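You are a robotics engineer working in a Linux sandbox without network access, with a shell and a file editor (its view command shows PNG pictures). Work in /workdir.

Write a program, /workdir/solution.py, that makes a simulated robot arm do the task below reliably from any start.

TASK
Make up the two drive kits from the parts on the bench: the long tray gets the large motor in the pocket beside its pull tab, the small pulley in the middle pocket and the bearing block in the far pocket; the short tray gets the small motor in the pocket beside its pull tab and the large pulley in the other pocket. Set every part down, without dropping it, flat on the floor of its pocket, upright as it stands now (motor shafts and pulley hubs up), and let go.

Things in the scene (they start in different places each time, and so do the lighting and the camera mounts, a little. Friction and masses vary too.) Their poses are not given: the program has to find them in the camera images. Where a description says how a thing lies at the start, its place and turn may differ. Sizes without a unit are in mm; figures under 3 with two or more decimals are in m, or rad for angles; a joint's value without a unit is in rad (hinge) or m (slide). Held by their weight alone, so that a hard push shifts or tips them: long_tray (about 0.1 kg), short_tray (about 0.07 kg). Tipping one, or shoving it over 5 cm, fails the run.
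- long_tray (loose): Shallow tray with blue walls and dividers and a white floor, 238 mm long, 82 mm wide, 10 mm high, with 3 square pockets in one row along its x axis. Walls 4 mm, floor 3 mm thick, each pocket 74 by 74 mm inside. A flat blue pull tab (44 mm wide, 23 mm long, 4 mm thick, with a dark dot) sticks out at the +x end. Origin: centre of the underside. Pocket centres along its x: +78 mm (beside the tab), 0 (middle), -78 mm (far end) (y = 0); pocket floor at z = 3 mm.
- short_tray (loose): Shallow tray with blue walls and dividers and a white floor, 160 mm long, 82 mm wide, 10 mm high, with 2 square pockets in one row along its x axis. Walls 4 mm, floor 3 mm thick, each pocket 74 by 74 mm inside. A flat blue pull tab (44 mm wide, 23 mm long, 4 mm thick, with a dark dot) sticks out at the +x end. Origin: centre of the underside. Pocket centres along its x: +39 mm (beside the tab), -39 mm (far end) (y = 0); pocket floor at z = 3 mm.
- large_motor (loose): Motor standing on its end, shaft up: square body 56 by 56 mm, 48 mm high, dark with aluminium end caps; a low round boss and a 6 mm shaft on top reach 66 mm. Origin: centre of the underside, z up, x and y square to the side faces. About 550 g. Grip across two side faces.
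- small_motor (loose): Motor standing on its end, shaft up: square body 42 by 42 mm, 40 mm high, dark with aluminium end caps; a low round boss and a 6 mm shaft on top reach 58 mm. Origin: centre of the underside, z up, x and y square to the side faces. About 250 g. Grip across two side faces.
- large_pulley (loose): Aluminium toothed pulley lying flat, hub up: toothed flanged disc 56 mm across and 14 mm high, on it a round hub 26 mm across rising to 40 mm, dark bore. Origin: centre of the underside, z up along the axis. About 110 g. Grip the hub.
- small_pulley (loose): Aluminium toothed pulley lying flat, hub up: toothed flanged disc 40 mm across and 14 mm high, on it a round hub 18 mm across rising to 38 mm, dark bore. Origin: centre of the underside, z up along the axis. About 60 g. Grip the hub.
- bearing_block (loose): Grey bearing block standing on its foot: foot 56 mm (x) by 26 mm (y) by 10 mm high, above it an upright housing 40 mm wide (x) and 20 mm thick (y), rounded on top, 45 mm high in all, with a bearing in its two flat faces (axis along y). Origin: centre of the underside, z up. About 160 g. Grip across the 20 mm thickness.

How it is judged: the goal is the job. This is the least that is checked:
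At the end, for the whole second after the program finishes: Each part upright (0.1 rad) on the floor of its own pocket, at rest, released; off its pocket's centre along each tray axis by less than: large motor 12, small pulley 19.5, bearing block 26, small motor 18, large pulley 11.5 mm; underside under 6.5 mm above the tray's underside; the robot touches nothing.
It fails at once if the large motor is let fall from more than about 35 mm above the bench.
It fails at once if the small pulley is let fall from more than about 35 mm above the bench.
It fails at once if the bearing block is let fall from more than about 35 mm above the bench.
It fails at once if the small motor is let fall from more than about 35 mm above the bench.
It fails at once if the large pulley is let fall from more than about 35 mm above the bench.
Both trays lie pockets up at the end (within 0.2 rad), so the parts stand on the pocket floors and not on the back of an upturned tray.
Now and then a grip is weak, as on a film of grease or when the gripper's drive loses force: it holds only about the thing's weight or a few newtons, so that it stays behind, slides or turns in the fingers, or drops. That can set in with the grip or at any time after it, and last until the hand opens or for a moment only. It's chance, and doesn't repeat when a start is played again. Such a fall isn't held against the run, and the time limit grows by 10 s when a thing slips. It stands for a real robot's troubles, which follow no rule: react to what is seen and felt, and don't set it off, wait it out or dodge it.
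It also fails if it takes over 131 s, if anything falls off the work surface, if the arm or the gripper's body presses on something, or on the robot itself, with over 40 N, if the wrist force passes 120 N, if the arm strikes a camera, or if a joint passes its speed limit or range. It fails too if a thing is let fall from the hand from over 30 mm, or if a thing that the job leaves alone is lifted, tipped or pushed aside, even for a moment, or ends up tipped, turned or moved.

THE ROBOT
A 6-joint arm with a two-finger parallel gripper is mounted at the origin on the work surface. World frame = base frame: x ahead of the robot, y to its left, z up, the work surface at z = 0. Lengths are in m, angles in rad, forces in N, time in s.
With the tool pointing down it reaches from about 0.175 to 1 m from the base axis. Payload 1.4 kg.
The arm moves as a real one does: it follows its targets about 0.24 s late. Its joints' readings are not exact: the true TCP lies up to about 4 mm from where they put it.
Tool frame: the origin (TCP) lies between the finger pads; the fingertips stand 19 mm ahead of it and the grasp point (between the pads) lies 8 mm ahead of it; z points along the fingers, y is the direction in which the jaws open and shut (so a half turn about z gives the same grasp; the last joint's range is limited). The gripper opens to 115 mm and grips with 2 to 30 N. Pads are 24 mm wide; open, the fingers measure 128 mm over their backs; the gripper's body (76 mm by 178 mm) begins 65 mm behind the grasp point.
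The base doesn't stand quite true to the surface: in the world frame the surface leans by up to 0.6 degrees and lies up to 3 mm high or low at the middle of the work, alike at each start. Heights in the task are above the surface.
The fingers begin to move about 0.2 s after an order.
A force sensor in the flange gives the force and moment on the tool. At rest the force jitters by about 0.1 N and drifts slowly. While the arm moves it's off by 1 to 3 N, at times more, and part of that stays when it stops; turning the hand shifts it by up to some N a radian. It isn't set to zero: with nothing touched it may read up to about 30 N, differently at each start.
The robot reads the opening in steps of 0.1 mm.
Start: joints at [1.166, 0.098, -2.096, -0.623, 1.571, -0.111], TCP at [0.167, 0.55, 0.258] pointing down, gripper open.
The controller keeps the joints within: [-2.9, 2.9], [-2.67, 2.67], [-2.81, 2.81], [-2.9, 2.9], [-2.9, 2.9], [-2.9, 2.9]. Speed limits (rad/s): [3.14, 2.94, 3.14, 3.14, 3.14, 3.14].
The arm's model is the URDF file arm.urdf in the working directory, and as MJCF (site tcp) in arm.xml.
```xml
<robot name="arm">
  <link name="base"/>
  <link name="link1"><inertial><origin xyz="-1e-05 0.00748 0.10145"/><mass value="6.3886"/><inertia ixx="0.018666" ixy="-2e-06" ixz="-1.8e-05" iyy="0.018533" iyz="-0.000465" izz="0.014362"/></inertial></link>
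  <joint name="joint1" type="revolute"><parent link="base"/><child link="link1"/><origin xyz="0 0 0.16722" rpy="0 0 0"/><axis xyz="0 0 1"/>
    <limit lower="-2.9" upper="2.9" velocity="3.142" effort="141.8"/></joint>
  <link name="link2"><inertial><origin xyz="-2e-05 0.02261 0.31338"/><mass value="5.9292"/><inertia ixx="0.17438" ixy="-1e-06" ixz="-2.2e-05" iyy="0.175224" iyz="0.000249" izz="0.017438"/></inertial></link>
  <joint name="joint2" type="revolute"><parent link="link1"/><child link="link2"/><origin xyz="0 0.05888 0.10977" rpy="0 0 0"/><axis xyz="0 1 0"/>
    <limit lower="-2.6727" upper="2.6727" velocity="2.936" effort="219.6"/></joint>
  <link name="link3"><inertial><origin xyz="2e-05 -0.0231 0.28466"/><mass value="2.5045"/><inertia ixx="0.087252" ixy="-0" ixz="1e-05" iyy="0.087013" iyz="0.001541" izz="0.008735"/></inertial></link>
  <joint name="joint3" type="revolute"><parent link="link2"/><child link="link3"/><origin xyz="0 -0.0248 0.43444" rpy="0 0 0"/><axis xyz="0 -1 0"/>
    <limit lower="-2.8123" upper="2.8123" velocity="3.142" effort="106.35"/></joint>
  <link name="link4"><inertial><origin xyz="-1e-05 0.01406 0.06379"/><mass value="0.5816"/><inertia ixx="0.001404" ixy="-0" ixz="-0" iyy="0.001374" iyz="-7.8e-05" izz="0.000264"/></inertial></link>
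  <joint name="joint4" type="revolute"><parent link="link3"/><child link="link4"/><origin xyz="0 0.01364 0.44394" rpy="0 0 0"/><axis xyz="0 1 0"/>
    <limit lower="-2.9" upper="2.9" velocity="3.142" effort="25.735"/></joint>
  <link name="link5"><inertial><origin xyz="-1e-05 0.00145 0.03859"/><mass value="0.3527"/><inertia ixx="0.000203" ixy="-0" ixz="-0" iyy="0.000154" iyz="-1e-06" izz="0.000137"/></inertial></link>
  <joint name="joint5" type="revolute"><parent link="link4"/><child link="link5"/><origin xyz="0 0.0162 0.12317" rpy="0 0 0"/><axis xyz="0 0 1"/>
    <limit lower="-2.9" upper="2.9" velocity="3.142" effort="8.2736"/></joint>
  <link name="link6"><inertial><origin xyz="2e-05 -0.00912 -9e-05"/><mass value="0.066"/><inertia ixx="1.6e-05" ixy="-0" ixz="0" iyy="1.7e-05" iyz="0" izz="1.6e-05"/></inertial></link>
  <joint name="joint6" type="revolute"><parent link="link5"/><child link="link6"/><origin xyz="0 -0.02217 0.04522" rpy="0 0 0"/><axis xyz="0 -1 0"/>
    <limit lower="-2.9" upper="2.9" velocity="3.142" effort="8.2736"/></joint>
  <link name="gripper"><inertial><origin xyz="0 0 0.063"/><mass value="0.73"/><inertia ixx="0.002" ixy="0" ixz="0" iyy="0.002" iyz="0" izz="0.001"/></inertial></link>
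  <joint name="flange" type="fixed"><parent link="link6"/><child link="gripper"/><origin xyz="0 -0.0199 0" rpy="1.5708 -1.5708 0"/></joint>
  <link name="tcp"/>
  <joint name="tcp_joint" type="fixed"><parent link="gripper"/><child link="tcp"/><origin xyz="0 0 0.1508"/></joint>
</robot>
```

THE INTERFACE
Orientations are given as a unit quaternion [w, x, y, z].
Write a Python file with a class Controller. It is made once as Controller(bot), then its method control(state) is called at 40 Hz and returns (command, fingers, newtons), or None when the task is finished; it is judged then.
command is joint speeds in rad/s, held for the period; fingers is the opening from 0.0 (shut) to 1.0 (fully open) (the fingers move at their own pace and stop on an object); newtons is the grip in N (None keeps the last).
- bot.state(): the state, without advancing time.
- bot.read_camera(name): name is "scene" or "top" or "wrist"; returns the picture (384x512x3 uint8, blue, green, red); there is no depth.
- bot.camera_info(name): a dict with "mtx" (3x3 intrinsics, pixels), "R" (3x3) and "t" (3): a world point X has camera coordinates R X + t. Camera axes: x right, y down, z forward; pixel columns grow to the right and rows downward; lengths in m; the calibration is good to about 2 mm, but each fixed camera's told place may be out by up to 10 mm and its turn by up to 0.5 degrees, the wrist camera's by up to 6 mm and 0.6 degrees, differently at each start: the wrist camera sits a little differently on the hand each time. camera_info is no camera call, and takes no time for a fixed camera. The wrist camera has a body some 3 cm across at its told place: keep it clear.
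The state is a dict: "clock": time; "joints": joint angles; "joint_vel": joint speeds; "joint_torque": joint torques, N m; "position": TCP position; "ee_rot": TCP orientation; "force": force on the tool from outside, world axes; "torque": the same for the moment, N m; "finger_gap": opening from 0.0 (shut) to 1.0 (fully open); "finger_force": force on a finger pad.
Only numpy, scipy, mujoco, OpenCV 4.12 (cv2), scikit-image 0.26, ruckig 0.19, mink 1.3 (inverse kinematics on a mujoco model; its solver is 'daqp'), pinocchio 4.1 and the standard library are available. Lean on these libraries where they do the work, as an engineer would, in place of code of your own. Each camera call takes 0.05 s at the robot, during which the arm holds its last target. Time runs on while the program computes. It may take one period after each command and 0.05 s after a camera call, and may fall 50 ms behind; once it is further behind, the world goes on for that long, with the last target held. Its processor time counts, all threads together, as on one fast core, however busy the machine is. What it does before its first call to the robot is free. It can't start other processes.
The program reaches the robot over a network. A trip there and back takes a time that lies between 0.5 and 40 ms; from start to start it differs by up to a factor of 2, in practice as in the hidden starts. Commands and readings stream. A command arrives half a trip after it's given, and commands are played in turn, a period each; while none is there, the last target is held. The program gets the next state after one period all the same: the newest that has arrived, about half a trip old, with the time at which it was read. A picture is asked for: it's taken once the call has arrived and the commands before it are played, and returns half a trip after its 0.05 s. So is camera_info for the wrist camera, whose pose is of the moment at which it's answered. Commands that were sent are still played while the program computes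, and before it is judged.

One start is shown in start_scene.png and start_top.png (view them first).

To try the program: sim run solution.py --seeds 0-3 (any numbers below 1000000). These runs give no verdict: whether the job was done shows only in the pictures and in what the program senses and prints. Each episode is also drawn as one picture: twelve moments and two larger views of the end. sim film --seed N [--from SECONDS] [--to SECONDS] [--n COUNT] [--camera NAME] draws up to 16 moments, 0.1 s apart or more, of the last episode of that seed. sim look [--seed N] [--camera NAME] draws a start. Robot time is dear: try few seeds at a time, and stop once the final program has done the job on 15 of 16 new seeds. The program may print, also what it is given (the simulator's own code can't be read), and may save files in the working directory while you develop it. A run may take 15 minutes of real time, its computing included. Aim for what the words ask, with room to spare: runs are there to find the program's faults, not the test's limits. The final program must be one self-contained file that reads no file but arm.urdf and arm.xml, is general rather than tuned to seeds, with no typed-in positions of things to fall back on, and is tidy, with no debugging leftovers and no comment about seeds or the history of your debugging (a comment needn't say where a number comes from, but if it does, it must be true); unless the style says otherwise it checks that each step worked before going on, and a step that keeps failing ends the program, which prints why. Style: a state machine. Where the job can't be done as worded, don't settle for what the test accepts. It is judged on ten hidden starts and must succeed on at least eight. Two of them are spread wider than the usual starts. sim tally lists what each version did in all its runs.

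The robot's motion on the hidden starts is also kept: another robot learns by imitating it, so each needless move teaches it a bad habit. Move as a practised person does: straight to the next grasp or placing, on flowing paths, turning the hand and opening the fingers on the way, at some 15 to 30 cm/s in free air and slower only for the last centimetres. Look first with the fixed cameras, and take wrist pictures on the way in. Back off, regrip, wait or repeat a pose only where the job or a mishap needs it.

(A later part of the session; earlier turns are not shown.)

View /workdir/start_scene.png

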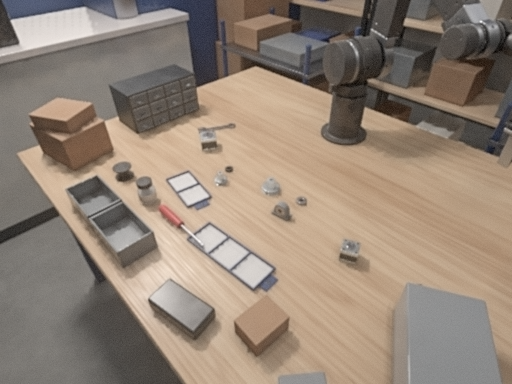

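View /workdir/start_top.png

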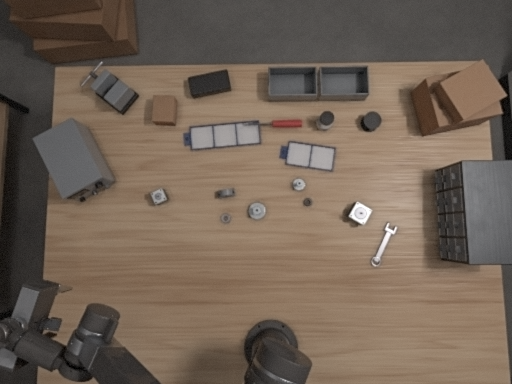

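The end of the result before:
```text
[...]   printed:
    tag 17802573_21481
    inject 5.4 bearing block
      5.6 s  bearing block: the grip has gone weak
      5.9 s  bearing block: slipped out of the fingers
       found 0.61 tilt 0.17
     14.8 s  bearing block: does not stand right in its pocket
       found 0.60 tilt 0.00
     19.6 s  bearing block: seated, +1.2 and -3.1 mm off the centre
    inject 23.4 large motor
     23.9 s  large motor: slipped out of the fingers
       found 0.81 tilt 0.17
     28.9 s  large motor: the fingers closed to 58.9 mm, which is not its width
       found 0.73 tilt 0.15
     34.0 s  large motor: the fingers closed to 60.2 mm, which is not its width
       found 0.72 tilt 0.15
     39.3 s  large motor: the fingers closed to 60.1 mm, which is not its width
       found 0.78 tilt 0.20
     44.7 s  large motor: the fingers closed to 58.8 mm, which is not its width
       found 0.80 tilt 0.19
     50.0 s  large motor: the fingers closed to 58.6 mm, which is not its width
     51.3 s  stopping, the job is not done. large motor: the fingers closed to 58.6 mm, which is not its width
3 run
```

```bash
cd /workdir && wc -l solution.py && sed -n 1,520p solution.py
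```

```bash
cd /workdir && sed -n 520,900p solution.py
```

```bash
cd /workdir && sed -n 900,1400p solution.py; sim tally; cat dev/dbg.py dev/drop.py
```

```text
1273 solution.py
"""Makes up the two drive kits: finds the trays and parts, and sets each part down in its pocket.

The two fixed cameras tell what lies where. The wrist camera, calibrated against the fingers, then fixes each
part and each pocket on the way in, and shows how the part sits in the hand. All seeing is done by fitting the
things' known shapes to the pictures. The hand's path is a sum of overlapping jerk-limited strokes.

States:  SURVEY -> CHOOSE -> APPROACH -> GRIP -> LIFT -> CARRY -> SET_DOWN -> RELEASE -> CHOOSE ... -> FINISH
A weak grip leads from LIFT to PUT_DOWN; a lost part, a bump or a failed check leads to SEARCH.
"""
import copy
import itertools
from collections import deque
from enum import Enum, auto
from functools import cached_property

import cv2
import mink
import mujoco
import numpy as np
import ruckig
from scipy.optimize import linear_sum_assignment
from scipy.spatial import ConvexHull
from scipy.spatial.transform import Rotation

cv2.setNumThreads(1)

MM = 1e-3
DT = 1 / 40
X, Y, Z, YAW, PITCH = range(5)  # a hand place: TCP position, turn about the vertical, lean about the jaw axis

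FULL_GAP = 0.115
FINGERTIP = 0.019        # ahead of the TCP
FINGER_ROOM = 0.010      # between each open finger and the part
ARM_OFFSET = 0.064       # of the hand from the plane through the base's axis in which the arm bends
ARM_LAG = 0.24
PICTURE_AGE = 0.055      # from the exposure to the state read after the camera call
WRIST_TURN = 2.6         # the last joint is kept within this at a grasp or a placing

SPEED, CLIMB, ACCELERATION, JERK = 0.25, 0.17, 0.65, 6.0
TURN_RADIUS = 0.16       # a turn of 1 rad is paced like a move of this length
CREEP = 0.015            # speed of the last millimetres of setting down
VIEW_HEIGHT = 0.130      # TCP height at which the empty hand travels
CARRY_HEIGHT = 0.042     # least height of a carried part's underside
GLIDE_LEAD, GLIDE_TIME = 0.6, 1.0  # the glide down starts this long before a crossing ends, and lasts this long
TOUCH_FORCE, BUMP_FORCE = 3.0, 20.0
GOOD_FIT = 0.45          # share of a shape's edges that a picture must bear out
MAX_MISHAPS = 6          # with any one part
MIDDLE = np.array([0, 0, 0.022])  # roughly, of every part in its own frame
TOPPLED = 0.7            # a part tilted more than this lies on its side
MAX_LEAN = 1.0           # of the hand, beyond which its camera would meet the bench


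# ---------------------------------------------------------------- geometry

def turn(rotvec):
    return cv2.Rodrigues(np.asarray(rotvec, float))[0]


def wrap(angle, period=2 * np.pi):
    return (angle + period / 2) % period - period / 2


def best(results):
    """The (score, ...) tuple with the highest score."""
    return max(results, key=lambda result: result[0])


class Pose:
    """A rigid transform: X -> R X + p."""

    def __init__(self, p=(0, 0, 0), R=np.eye(3)):
        self.p, self.R = np.array(p, float), np.array(R, float)

    @staticmethod
    def upright(x, y, z, yaw):
        return Pose((x, y, z), turn((0, 0, yaw)))

    @staticmethod
    def of_hand(place):
        return Pose(place[:3], turn((0, 0, place[YAW])) @ np.diag([1, -1, -1]) @ turn((0, place[PITCH], 0)))

    def __call__(self, points):
        return np.asarray(points) @ self.R.T + self.p

    def __matmul__(self, other):
        return Pose(self(other.p), self.R @ other.R)

    def nudged(self, shift=(0, 0, 0), rotvec=(0, 0, 0)):
        """Shifted, and turned about its own origin."""
        return Pose(self.p + shift, turn(rotvec) @ self.R)

    @property
    def inv(self):
        return Pose(-self.R.T @ self.p, self.R.T)

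    @property
    def yaw(self):
        return np.arctan2(self.R[1, 0], self.R[0, 0])

    @property
    def tilt(self):
        return np.arccos(np.clip(self.R[2, 2], -1, 1))


def rectangle(width, depth, z, x=0, y=0):
    return np.array([[x + a * width / 2, y + b * depth / 2, z] for a, b in ((1, 1), (-1, 1), (-1, -1), (1, -1))])


def circle(diameter, z, x=0, y=0, corners=24):
    a = np.linspace(0, 2 * np.pi, corners, endpoint=False)
    return np.c_[x + diameter / 2 * np.cos(a), y + diameter / 2 * np.sin(a), np.full(corners, z)]


def prism(outline, sweep):
    return np.vstack([outline, outline + sweep])


def paint(canvas, corners, value):
    """Fills the convex hull of the corners, given in pixels."""
    cv2.fillConvexPoly(canvas, cv2.convexHull(np.rint(corners * 16).astype(np.int32)), value, cv2.LINE_8, 4)


def disc(diameter):
    return cv2.getStructuringElement(cv2.MORPH_ELLIPSE, (diameter, diameter))


class Shape:
    """A thing's convex solids, the curves that show as edges, and the faces that look up; given in mm.

    Rulings are (line, normal) pairs on a rounded surface: each shows only where it forms the outline.
    """

    def __init__(self, solids, curves, tops=(), rulings=(), spacing=3.0):
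        self.solids = [s * MM for s in solids]
        self.tops = [t * MM for t in tops]
        self.corners = np.vstack(self.solids)
        self.planes = [np.unique(ConvexHull(s).equations.round(7), axis=0) for s in self.solids]
        samples = []
        for curve, normal in [*((curve, np.zeros(3)) for curve in curves), *rulings]:
            for a, b in [curve] if len(curve) == 2 else zip(curve, np.roll(curve, -1, axis=0)):
                length = np.linalg.norm(b - a)
                count = max(1, round(length / spacing))
                samples += [((a + (b - a) * (i + 0.5) / count) * MM, (b - a) / length, normal) for i in range(count)]
        self.points, self.tangents, self.normals = map(np.array, zip(*samples))

    def shows(self, eye):
        """Which edge points may show from the eye: all but the rulings that are not on the outline."""
        rays = eye - self.points
        return np.abs(np.sum(rays * self.normals, axis=1)) < 0.13 * np.linalg.norm(rays, axis=1)

    def hides(self, points, eye):
        """Which of the points the solids hide from the eye, all in the shape's frame."""
        hidden = np.zeros(len(points), bool)
        for planes in self.planes:
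            height = points @ planes[:, :3].T + planes[:, 3] + 0.3 * MM
            rate = (eye - points) @ planes[:, :3].T + 1e-12
            cross = -height / rate
            hidden |= np.where(rate < 0, cross, 0).max(axis=1).clip(0) < np.where(rate > 0, cross, 1).min(axis=1)
        return hidden


def rulings_of(arc, centre, sweep):
    return [(np.array([point, point + sweep]), (point - centre) / np.linalg.norm(point - centre)) for point in arc]


def motor_shape(width, height, boss):
    top, bottom = rectangle(width - 0.7, width - 0.7, height), rectangle(width, width, 0)
    band = [rectangle(width - 0.4, width - 0.4, z) for z in (8.5, height - 7.2)]
    screws = [circle(5.6, height, x, y, 12) for x, y, _ in rectangle(width - 11, width - 11, 0)]
    shaft, drop = circle(6, height + 18), (0, 0, -16)
    return Shape([prism(top, (0, 0, -height)), prism(shaft[::3], drop)],
                 [top, bottom, *band, *np.stack(band, axis=1), circle(boss, height + 1.5), *screws, shaft[::3]],
                 [top], rulings_of(shaft, (0, 0, height + 18), drop))


def pulley_shape(flange, hub, height):
    rim, crown, drop = circle(flange, 14), circle(hub - 0.4, height), (0, 0, 14 - height)
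    return Shape([prism(rim, (0, 0, -14)), prism(crown, drop)],
                 [circle(flange, 1.5), rim, crown, circle(8, height + 0.3, corners=16)],
                 [rim, crown], rulings_of(crown, (0, 0, height), drop))


def block_shape():
    a, depth = np.linspace(0, np.pi, 13), (0, 20, 0)
    arch = np.c_[20 * np.cos(a), np.full(13, -10), 25 + 20 * np.sin(a)]
    face, foot = np.vstack([arch, [[-20, -10, 10], [20, -10, 10]]]), rectangle(56, 25.4, 10)
    bores = [circle(12, y, y=25, corners=16)[:, [X, Z, Y]] for y in (10, -10)]
    bolts = [circle(6.2, 10.3, x, corners=12) for x in (24, -24)]
    joints = [prism(corner, depth) for corner in face[-2:]]
    return Shape([prism(foot, (0, 0, -10)), prism(face, depth)],
                 [foot, foot - (0, 0, 10), face, face + depth, *bores, *bolts, *joints],
                 [prism(arch[1:-1], depth)], rulings_of(arch, (0, -10, 25), depth))


def tray_shape(pockets):
    length = 78 * len(pockets) + 4
    tab = rectangle(23, 44, 4, x=length / 2 + 11.5)
    walls = [rectangle(length, 4, 0, y=y) for y in (-39, 39)]
    walls += [rectangle(4, 82, 0, x=x) for x in (pockets[0] + 39, *(x - 39 for x in pockets))]
    return Shape([*(prism(w, (0, 0, 10)) for w in walls), prism(tab, (0, 0, -4))],
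                 [rectangle(length, 82, 10), rectangle(length, 82, 0), tab,
                  *(rectangle(74, 74, z, x=x) for x in pockets for z in (3, 10))],
                 [rectangle(length, 82, 10), tab], spacing=7.0)


def finger_shape(offset, sides):
    """Pad and blade in the tool frame, the pad's face lying offset mm from the middle."""
    pad = np.array([[x, offset, z] for x, z in ((11.3, 19), (-11.3, 19), (-11.3, -30), (11.3, -30))])
    blade = np.array([[12, offset + y, z] for y, z in ((2.7, 19), (6.5, 19), (11, -55), (2.7, -55))])
    solids, curves = [prism(pad, (0, 2.7, 0)), prism(blade, (-24, 0, 0))], [pad, blade[:2], blade[1:3]]
    return Shape(*([item * (1, side, 1) for item in items for side in sides] for items in (solids, curves)),
                 spacing=1.5)


OPEN_JAWS = finger_shape(FULL_GAP / MM / 2, (1, -1))
FINGERS = {side: finger_shape(0, (side,)) for side in (1, -1)}


# ---------------------------------------------------------------- vision

class Camera:
    """A pinhole camera at a pose. Screens are (shape, pose) pairs that may stand in the way."""

    SIZE = np.array([512, 384])

    def __init__(self, intrinsics, pose, screens=()):
        self.K, self.pose, self.screens = np.array(intrinsics), pose, list(screens)

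    def project(self, points):
        rays = self.pose.inv(points) @ self.K.T
        return rays[..., :2] / np.maximum(rays[..., 2:], 1e-3)

    def unproject(self, pixel, z):
        ray = self.pose.R @ np.linalg.solve(self.K, [*pixel, 1])
        return self.pose.p + ray * (z - self.pose.p[Z]) / ray[Z]

    def contains(self, pixels, border=3):
        return ((pixels >= border) & (pixels < self.SIZE - border)).all(axis=-1)

    def covered(self, outlines):
        """A mask of the pixels that the convex outlines or solids cover."""
        mask = np.zeros(self.SIZE[::-1], np.uint8)
        for outline in outlines:
            if self.pose.inv(outline)[:, Z].min() > 0.02:
                paint(mask, self.project(outline), 1)
        return mask

    def edges(self, shape, pose):
        """The shape's edge points in sight: their places, pixels and image normals."""
        points = pose(shape.points)
        pixels = self.project(points)
        seen = self.contains(pixels) & shape.shows(pose.inv(self.pose.p))
        for solid, place in ((shape, pose), *self.screens):
            back = place.inv
            seen[seen] = ~solid.hides(back(points[seen]), back(self.pose.p))
        # Points that crowd together in the image, as those of a face seen edge on do, count once.
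        cells = np.floor(pixels[seen] * np.linalg.norm(pose.p - self.pose.p) / (2.4 * MM * self.K[0, 0]))
        seen = np.flatnonzero(seen)[np.unique(cells @ (1, 4096), return_index=True)[1]]
        points, pixels = points[seen], pixels[seen]
        along = self.project(points + MM * shape.tangents[seen] @ pose.R.T) - pixels
        along /= np.linalg.norm(along, axis=1, keepdims=True) + 1e-9
        return points, pixels, along[:, ::-1] * (1, -1)


class View(Camera):
    """A picture together with the camera that took it."""

    LOG = np.log(np.arange(256, dtype=np.float32) + 8)
    GRAIN = 0.06  # gradients weaker than this count as texture rather than as an edge
    FEW_POINTS = 25

    def __init__(self, image, *camera):
        super().__init__(*camera)
        blue, _, red = cv2.split(cv2.LUT(image, self.LOG))
        self.light = cv2.LUT(cv2.cvtColor(image, cv2.COLOR_BGR2GRAY), self.LOG)
        self.warmth = red - blue
        channels = [cv2.GaussianBlur(c, (5, 5), 0.8) for c in (self.light, 2 * self.warmth)]
        lx, ly, wx, wy = self.gradient = [cv2.Sobel(c, -1, *axis, scale=1 / 8)
                                          for c in channels for axis in ((1, 0), (0, 1))]
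        # Edge strength (0 to 1) and doubled edge angle as one complex number per pixel, at half size.
        xx, yy = lx * lx + wx * wx, ly * ly + wy * wy
        norm = 1 / (xx + yy + self.GRAIN ** 2)
        field = cv2.pyrDown(cv2.merge([(xx - yy) * norm, 2 * (lx * ly + wx * wy) * norm]))
        self.directions = field.view(np.complex64)[..., 0]

    def within(self, frame):
        """The same picture with all poses expressed in another frame."""
        view = copy.copy(self)
        view.pose = frame.inv @ self.pose
        view.screens = [(shape, frame.inv @ pose) for shape, pose in self.screens]
        return view

    def keeping(self, mask):
        """The same picture with the edges outside the mask wiped out."""
        view, mask = copy.copy(self), mask.astype(np.float32)
        view.gradient, view.directions = [g * mask for g in self.gradient], self.directions * cv2.pyrDown(mask)
        view.screens = []
        return view

    @cached_property
    def greyness(self):
        """0 on wood, 1 on colourless things."""
        wood = cv2.morphologyEx(cv2.GaussianBlur(self.warmth, (0, 0), 2), cv2.MORPH_CLOSE, np.ones((31, 31)))
        wood = np.maximum(cv2.blur(wood, (15, 15)), 0.6 * self.bench_level(self.warmth))
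        return np.clip((0.85 - self.warmth / wood) / 0.65, 0, 1)

    @cached_property
    def standout(self):
        """0 on plain wood, 1 on whatever differs from it in colour or brightness."""
        level = cv2.medianBlur((self.light * 40).astype(np.uint8), 41) / np.float32(40)
        return np.maximum(self.greyness, np.clip((np.abs(self.light - level) - 0.1) / 0.3, 0, 1))

    @staticmethod
    def bench_level(channel):
        """The usual value in the middle of a fixed camera's picture, which the bench fills."""
        return float(np.median(channel[140:290:2, 160:380:2]))

    def slid(self, pose, point, pixels):
        """The pose moved on the level so that the point's image moves by so many pixels."""
        return pose.nudged(self.unproject(self.project(point) + pixels, point[Z]) - point)

    def overlap(self, mask, outlines, pose, reach=3):
        """Slides the outlines up to reach pixels over a soft mask; returns the best Dice overlap and its pose."""
        corners = [self.project(pose(outline)) for outline in outlines]
        low = np.floor(np.vstack(corners).min(axis=0)) - 4
        size = (np.ceil(np.vstack(corners).max(axis=0)) + 5 - low).astype(int)
        fine = np.zeros(size[::-1] * 3, np.float32)
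        for outline in corners:
            paint(fine, (outline - low) * 3 + 1, 1)
        model = cv2.GaussianBlur(cv2.resize(fine, size, interpolation=cv2.INTER_AREA), (0, 0), 0.8)
        window = cv2.dilate((model > 0.5).astype(np.float32), disc(7))
        patch = cv2.getRectSubPix(mask, size + 2 * reach, tuple(low + (size - 1) / 2))
        common = cv2.matchTemplate(patch, model, cv2.TM_CCORR)
        total = cv2.matchTemplate(patch * patch, window, cv2.TM_CCORR) + np.sum(model ** 2)
        _, score, _, shift = cv2.minMaxLoc(2 * common / total)
        return score, self.slid(pose, pose(outlines[0].mean(axis=0)), np.array(shift) - reach)

    def sweep(self, shape, pose, reach):
        """Slides the shape over a level square of half-width reach; returns the best edge match and its pose."""
        points, pixels, normals = self.edges(shape, pose)
        if len(points) < self.FEW_POINTS:
            return 0.0, pose
        centre = points.mean(axis=0)
        span = int(np.ceil(reach * self.K[0, 0] / np.linalg.norm(centre - self.pose.p) / 2))
        windows = np.lib.stride_tricks.sliding_window_view(np.pad(self.directions, span), (2 * span + 1,) * 2)
        columns, rows = np.rint(pixels / 2).astype(int).T
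        wanted = ((normals[:, 0] - 1j * normals[:, 1]) ** 2).astype(np.complex64)
        match = np.einsum('i,ijk->jk', wanted, windows[rows, columns]).real / len(points)
        row, column = np.unravel_index(match.argmax(), match.shape)
        return float(match.max()), self.slid(pose, centre, 2 * (np.array([column, row]) - span))

    def nearest_edges(self, pixels, normals, radius):
        """For each point: the distance along its normal to the best image edge, and that edge's strength."""
        offsets = np.arange(-radius - 1, radius + 2, dtype=np.float32)
        lines = (pixels[:, None] + offsets[:, None] * normals[:, None]).astype(np.float32)
        lx, ly, wx, wy = (cv2.remap(g, lines, None, cv2.INTER_LINEAR) for g in self.gradient)
        nx, ny = normals[:, :1], normals[:, 1:]
        across = np.hypot(lx * nx + ly * ny, wx * nx + wy * ny)
        total = (lx ** 2 + ly ** 2 + wx ** 2 + wy ** 2)[:, 1:-1]
        left, middle, right = across[:, :-2], across[:, 1:-1], across[:, 2:]
        strength = (middle >= left) * (middle > right) * middle ** 2 / (total + self.GRAIN ** 2)
        pick = np.arange(len(pixels)), (strength * np.exp(-0.5 * (offsets[1:-1] / radius) ** 2)).argmax(axis=1)
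        fraction = 0.5 * (left - right)[pick] / np.minimum((left - 2 * middle + right)[pick], -1e-9)
        return offsets[1:-1][pick[1]] + np.clip(fraction, -0.5, 0.5), strength[pick]

    def fit(self, shape, pose, spread, radii=(5, 4, 3, 2, 2)):
        """Pulls the shape's edges onto the image's; spread is how far each shift and each turn may be off.

        Returns the share of the edges in sight that the image bears out, and the pose.
        """
        step, spread, support = np.zeros(6), np.asarray(spread, float), 0.0
        for radius in radii:
            current = pose.nudged(step[:3], step[3:])
            points, pixels, normals = self.edges(shape, current)
            if len(points) < self.FEW_POINTS:
                return 0.0, pose
            gaps, strength = self.nearest_edges(pixels, normals, radius)
            local = self.pose.inv(points)
            across = normals * np.diag(self.K)[:2] / local[:, 2:]
            push = np.c_[across, -(across * local[:, :2]).sum(axis=1) / local[:, 2]] @ self.pose.R.T
            J = np.c_[push, np.cross(points - current.p, push)] * spread
            change = np.zeros(6)
            for scale in (radius, radius / 2, radius / 3):
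                weight = strength ** 2 / (1 + ((gaps - J @ change) / scale) ** 2) / 4
                change = np.linalg.solve(J.T * weight @ J + np.eye(6), J.T @ (weight * gaps) - step / spread)
            step = step + change * spread
            support = float(np.mean(strength * (np.abs(gaps - J @ change) < 1.5)))
        return support, pose.nudged(step[:3], step[3:])

    def sweep_all(self, shape, guesses, reach):
        """The guesses after sweeping, best first. Yields now and then, so that the arm keeps moving."""
        swept = []
        for guess in guesses:
            swept.append(self.sweep(shape, guess, reach))
            if len(swept) % 3 == 0:
                yield
        return [pose for _, pose in sorted(swept, key=lambda result: -result[0])]

    def locate(self, shape, guesses, reach, spread, looser=None, keep=2):
        """Fits the first guess and the best swept ones; a fit with the looser spread must be clearly better."""
        swept = yield from self.sweep_all(shape, guesses, reach)
        support, pose = best(self.fit(shape, start, spread) for start in (guesses[0], *swept[:keep]))
        yield
        if looser is not None:
            loose = self.fit(shape, pose, looser)
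            if loose[0] > support + 0.08:
                return loose
        return support, pose


ON_BENCH = (0.01, 0.01, 1e-4, 1e-4, 1e-4, 0.08)     # spreads for View.fit
LEVEL = (0.01, 0.01, 0.003, 0.005, 0.005, 0.1)
ASKEW = (0.01, 0.01, 0.006, 0.15, 0.15, 0.15)
SLID = (0.004, 0.001, 0.006, 0.01, 0.01, 0.02)
SWUNG = (0.004, 0.001, 0.006, 0.01, 0.15, 0.02)
MOUNT = (0.003, 0.003, 0.003, 0.005, 0.005, 0.005)


# ---------------------------------------------------------------- the bench

class Thing:
    def __init__(self, name, shape):
        self.name, self.shape = name, shape
        self.pose, self.other_guesses = None, []
        self.seen_close = False


class Part(Thing):
    """period: the turn after which the part looks the same (0 if round); widths: between the pads when it stands and
    when it lies; tips: the fingertips' usual and greatest height on it; pocket: along its tray. Lengths in mm."""

    def __init__(self, name, shape, period, widths, tips, grip, tray, pocket, bright=True):
        super().__init__(name, shape)
        self.period, self.grip, self.tray, self.bright = period, grip, tray, bright
        self.widths, self.tips = np.array(widths) * MM, np.array(tips) * MM
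        self.pocket = np.array([pocket, 0, 3]) * MM
        self.width = self.widths[0]  # of the present grasp
        self.done = False
        self.mishaps = []

    def yaws(self, step):
        return np.arange(0, self.period - 1e-6, step) if self.period else [0.0]

    def landings(self, middle, z, upright=False):
        """The ways it may lie after a fall, about a point: upright, leaning on something, or on its side."""
        headings = np.linspace(0, 2 * np.pi, 32, endpoint=False)
        turns = standing = [turn((0, 0, yaw)) for yaw in self.yaws(0.2)]
        if not upright:
            leans = [turn((0.22 * np.cos(a), 0.22 * np.sin(a), 0)) for a in headings[::8 if self.period else 4]]
            sides = [turn((tilt, 0, 0)) for tilt in ((1.57,) if self.period else (1.57, 2.05))]
            turns = [*standing, *(R @ lean for R in standing for lean in leans),
                     *(turn((0, 0, yaw)) @ side for yaw in headings for side in sides)]
        return [Pose((*(middle - R @ MIDDLE)[:2], z - (self.shape.corners @ R[Z]).min()), R) for R in turns]

    @property
    def middle(self):
        return self.pose(MIDDLE)

    @property
    def toppled(self):
        return self.pose.tilt > TOPPLED

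    @property
    def opening(self):
        return self.width + 2 * FINGER_ROOM

    @property
    def seat(self):
        return self.tray.pose(self.pocket)

    @property
    def seat_error(self):
        return self.tray.pose.inv(self.pose.p) - self.pocket

    @property
    def seated(self):
        """Whether it stands upright and wholly between its pocket's walls, so that only the floor can bear it."""
        outline = (self.tray.pose.inv @ self.pose)(self.shape.solids[0]) - self.pocket
        return np.abs(outline[:, :2]).max() < 37.5 * MM and abs(self.seat_error[Z]) < 6 * MM and self.pose.tilt < 0.25


class Bench:
    """What lies where: trays, parts, and a height map of everything else."""

    CELL, CORNER, CELLS = 0.0025, np.array([0.05, -0.8]), (360, 640)
    TALLEST = 0.16
    SLENDERNESS = 1.6  # clutter is taken to be no taller than this many times its width

    def __init__(self):
        long, short = self.trays = [Thing('long tray', tray_shape((78, 0, -78))),
                                    Thing('short tray', tray_shape((39, -39)))]
        self.parts = [
            Part('large motor', motor_shape(56, 48, 40.5), np.pi / 2, (56, 56), (16, 33), 30, long, 78),
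            Part('small pulley', pulley_shape(40, 18, 38), 0, (18, 18), (19, 26), 20, long, 0),
            Part('bearing block', block_shape(), np.pi, (20, 40), (16, 31), 25, long, -78, bright=False),
            Part('small motor', motor_shape(42, 40, 23), np.pi / 2, (42, 42), (15, 27), 25, short, 39),
            Part('large pulley', pulley_shape(56, 26, 40), 0, (26, 26), (19, 28), 20, short, -39)]
        self.clutter = self.heights = None
        self.errors = []          # of the first survey, wherever the wrist camera has checked it
        self.bias = np.zeros(3)   # their mean

    def survey(self, top, scene):
        """Finds everything in the fixed cameras' pictures; returns the names of what is missing."""
        self.find_trays(top)
        if missing := [tray.name for tray in self.trays if tray.pose is None]:
            return missing
        shifts = [scene.fit(t.shape, scene.sweep(t.shape, t.pose, 0.04)[1], ON_BENCH) for t in self.trays]
        shifts = [pose.p - t.pose.p for t, (support, pose) in zip(self.trays, shifts) if support > GOOD_FIT]
        if shifts:
            scene.pose = scene.pose.nudged(-np.mean(shifts, axis=0))
        self.find_parts(top, scene)
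        missing = [part.name for part in self.parts if part.pose is None]
        if not missing:
            self.map_clutter(top, scene)
        return missing

    @staticmethod
    def within_reach(point):
        return point[X] > 0.1 and 0.2 < np.hypot(point[X], point[Y]) < 0.9
```

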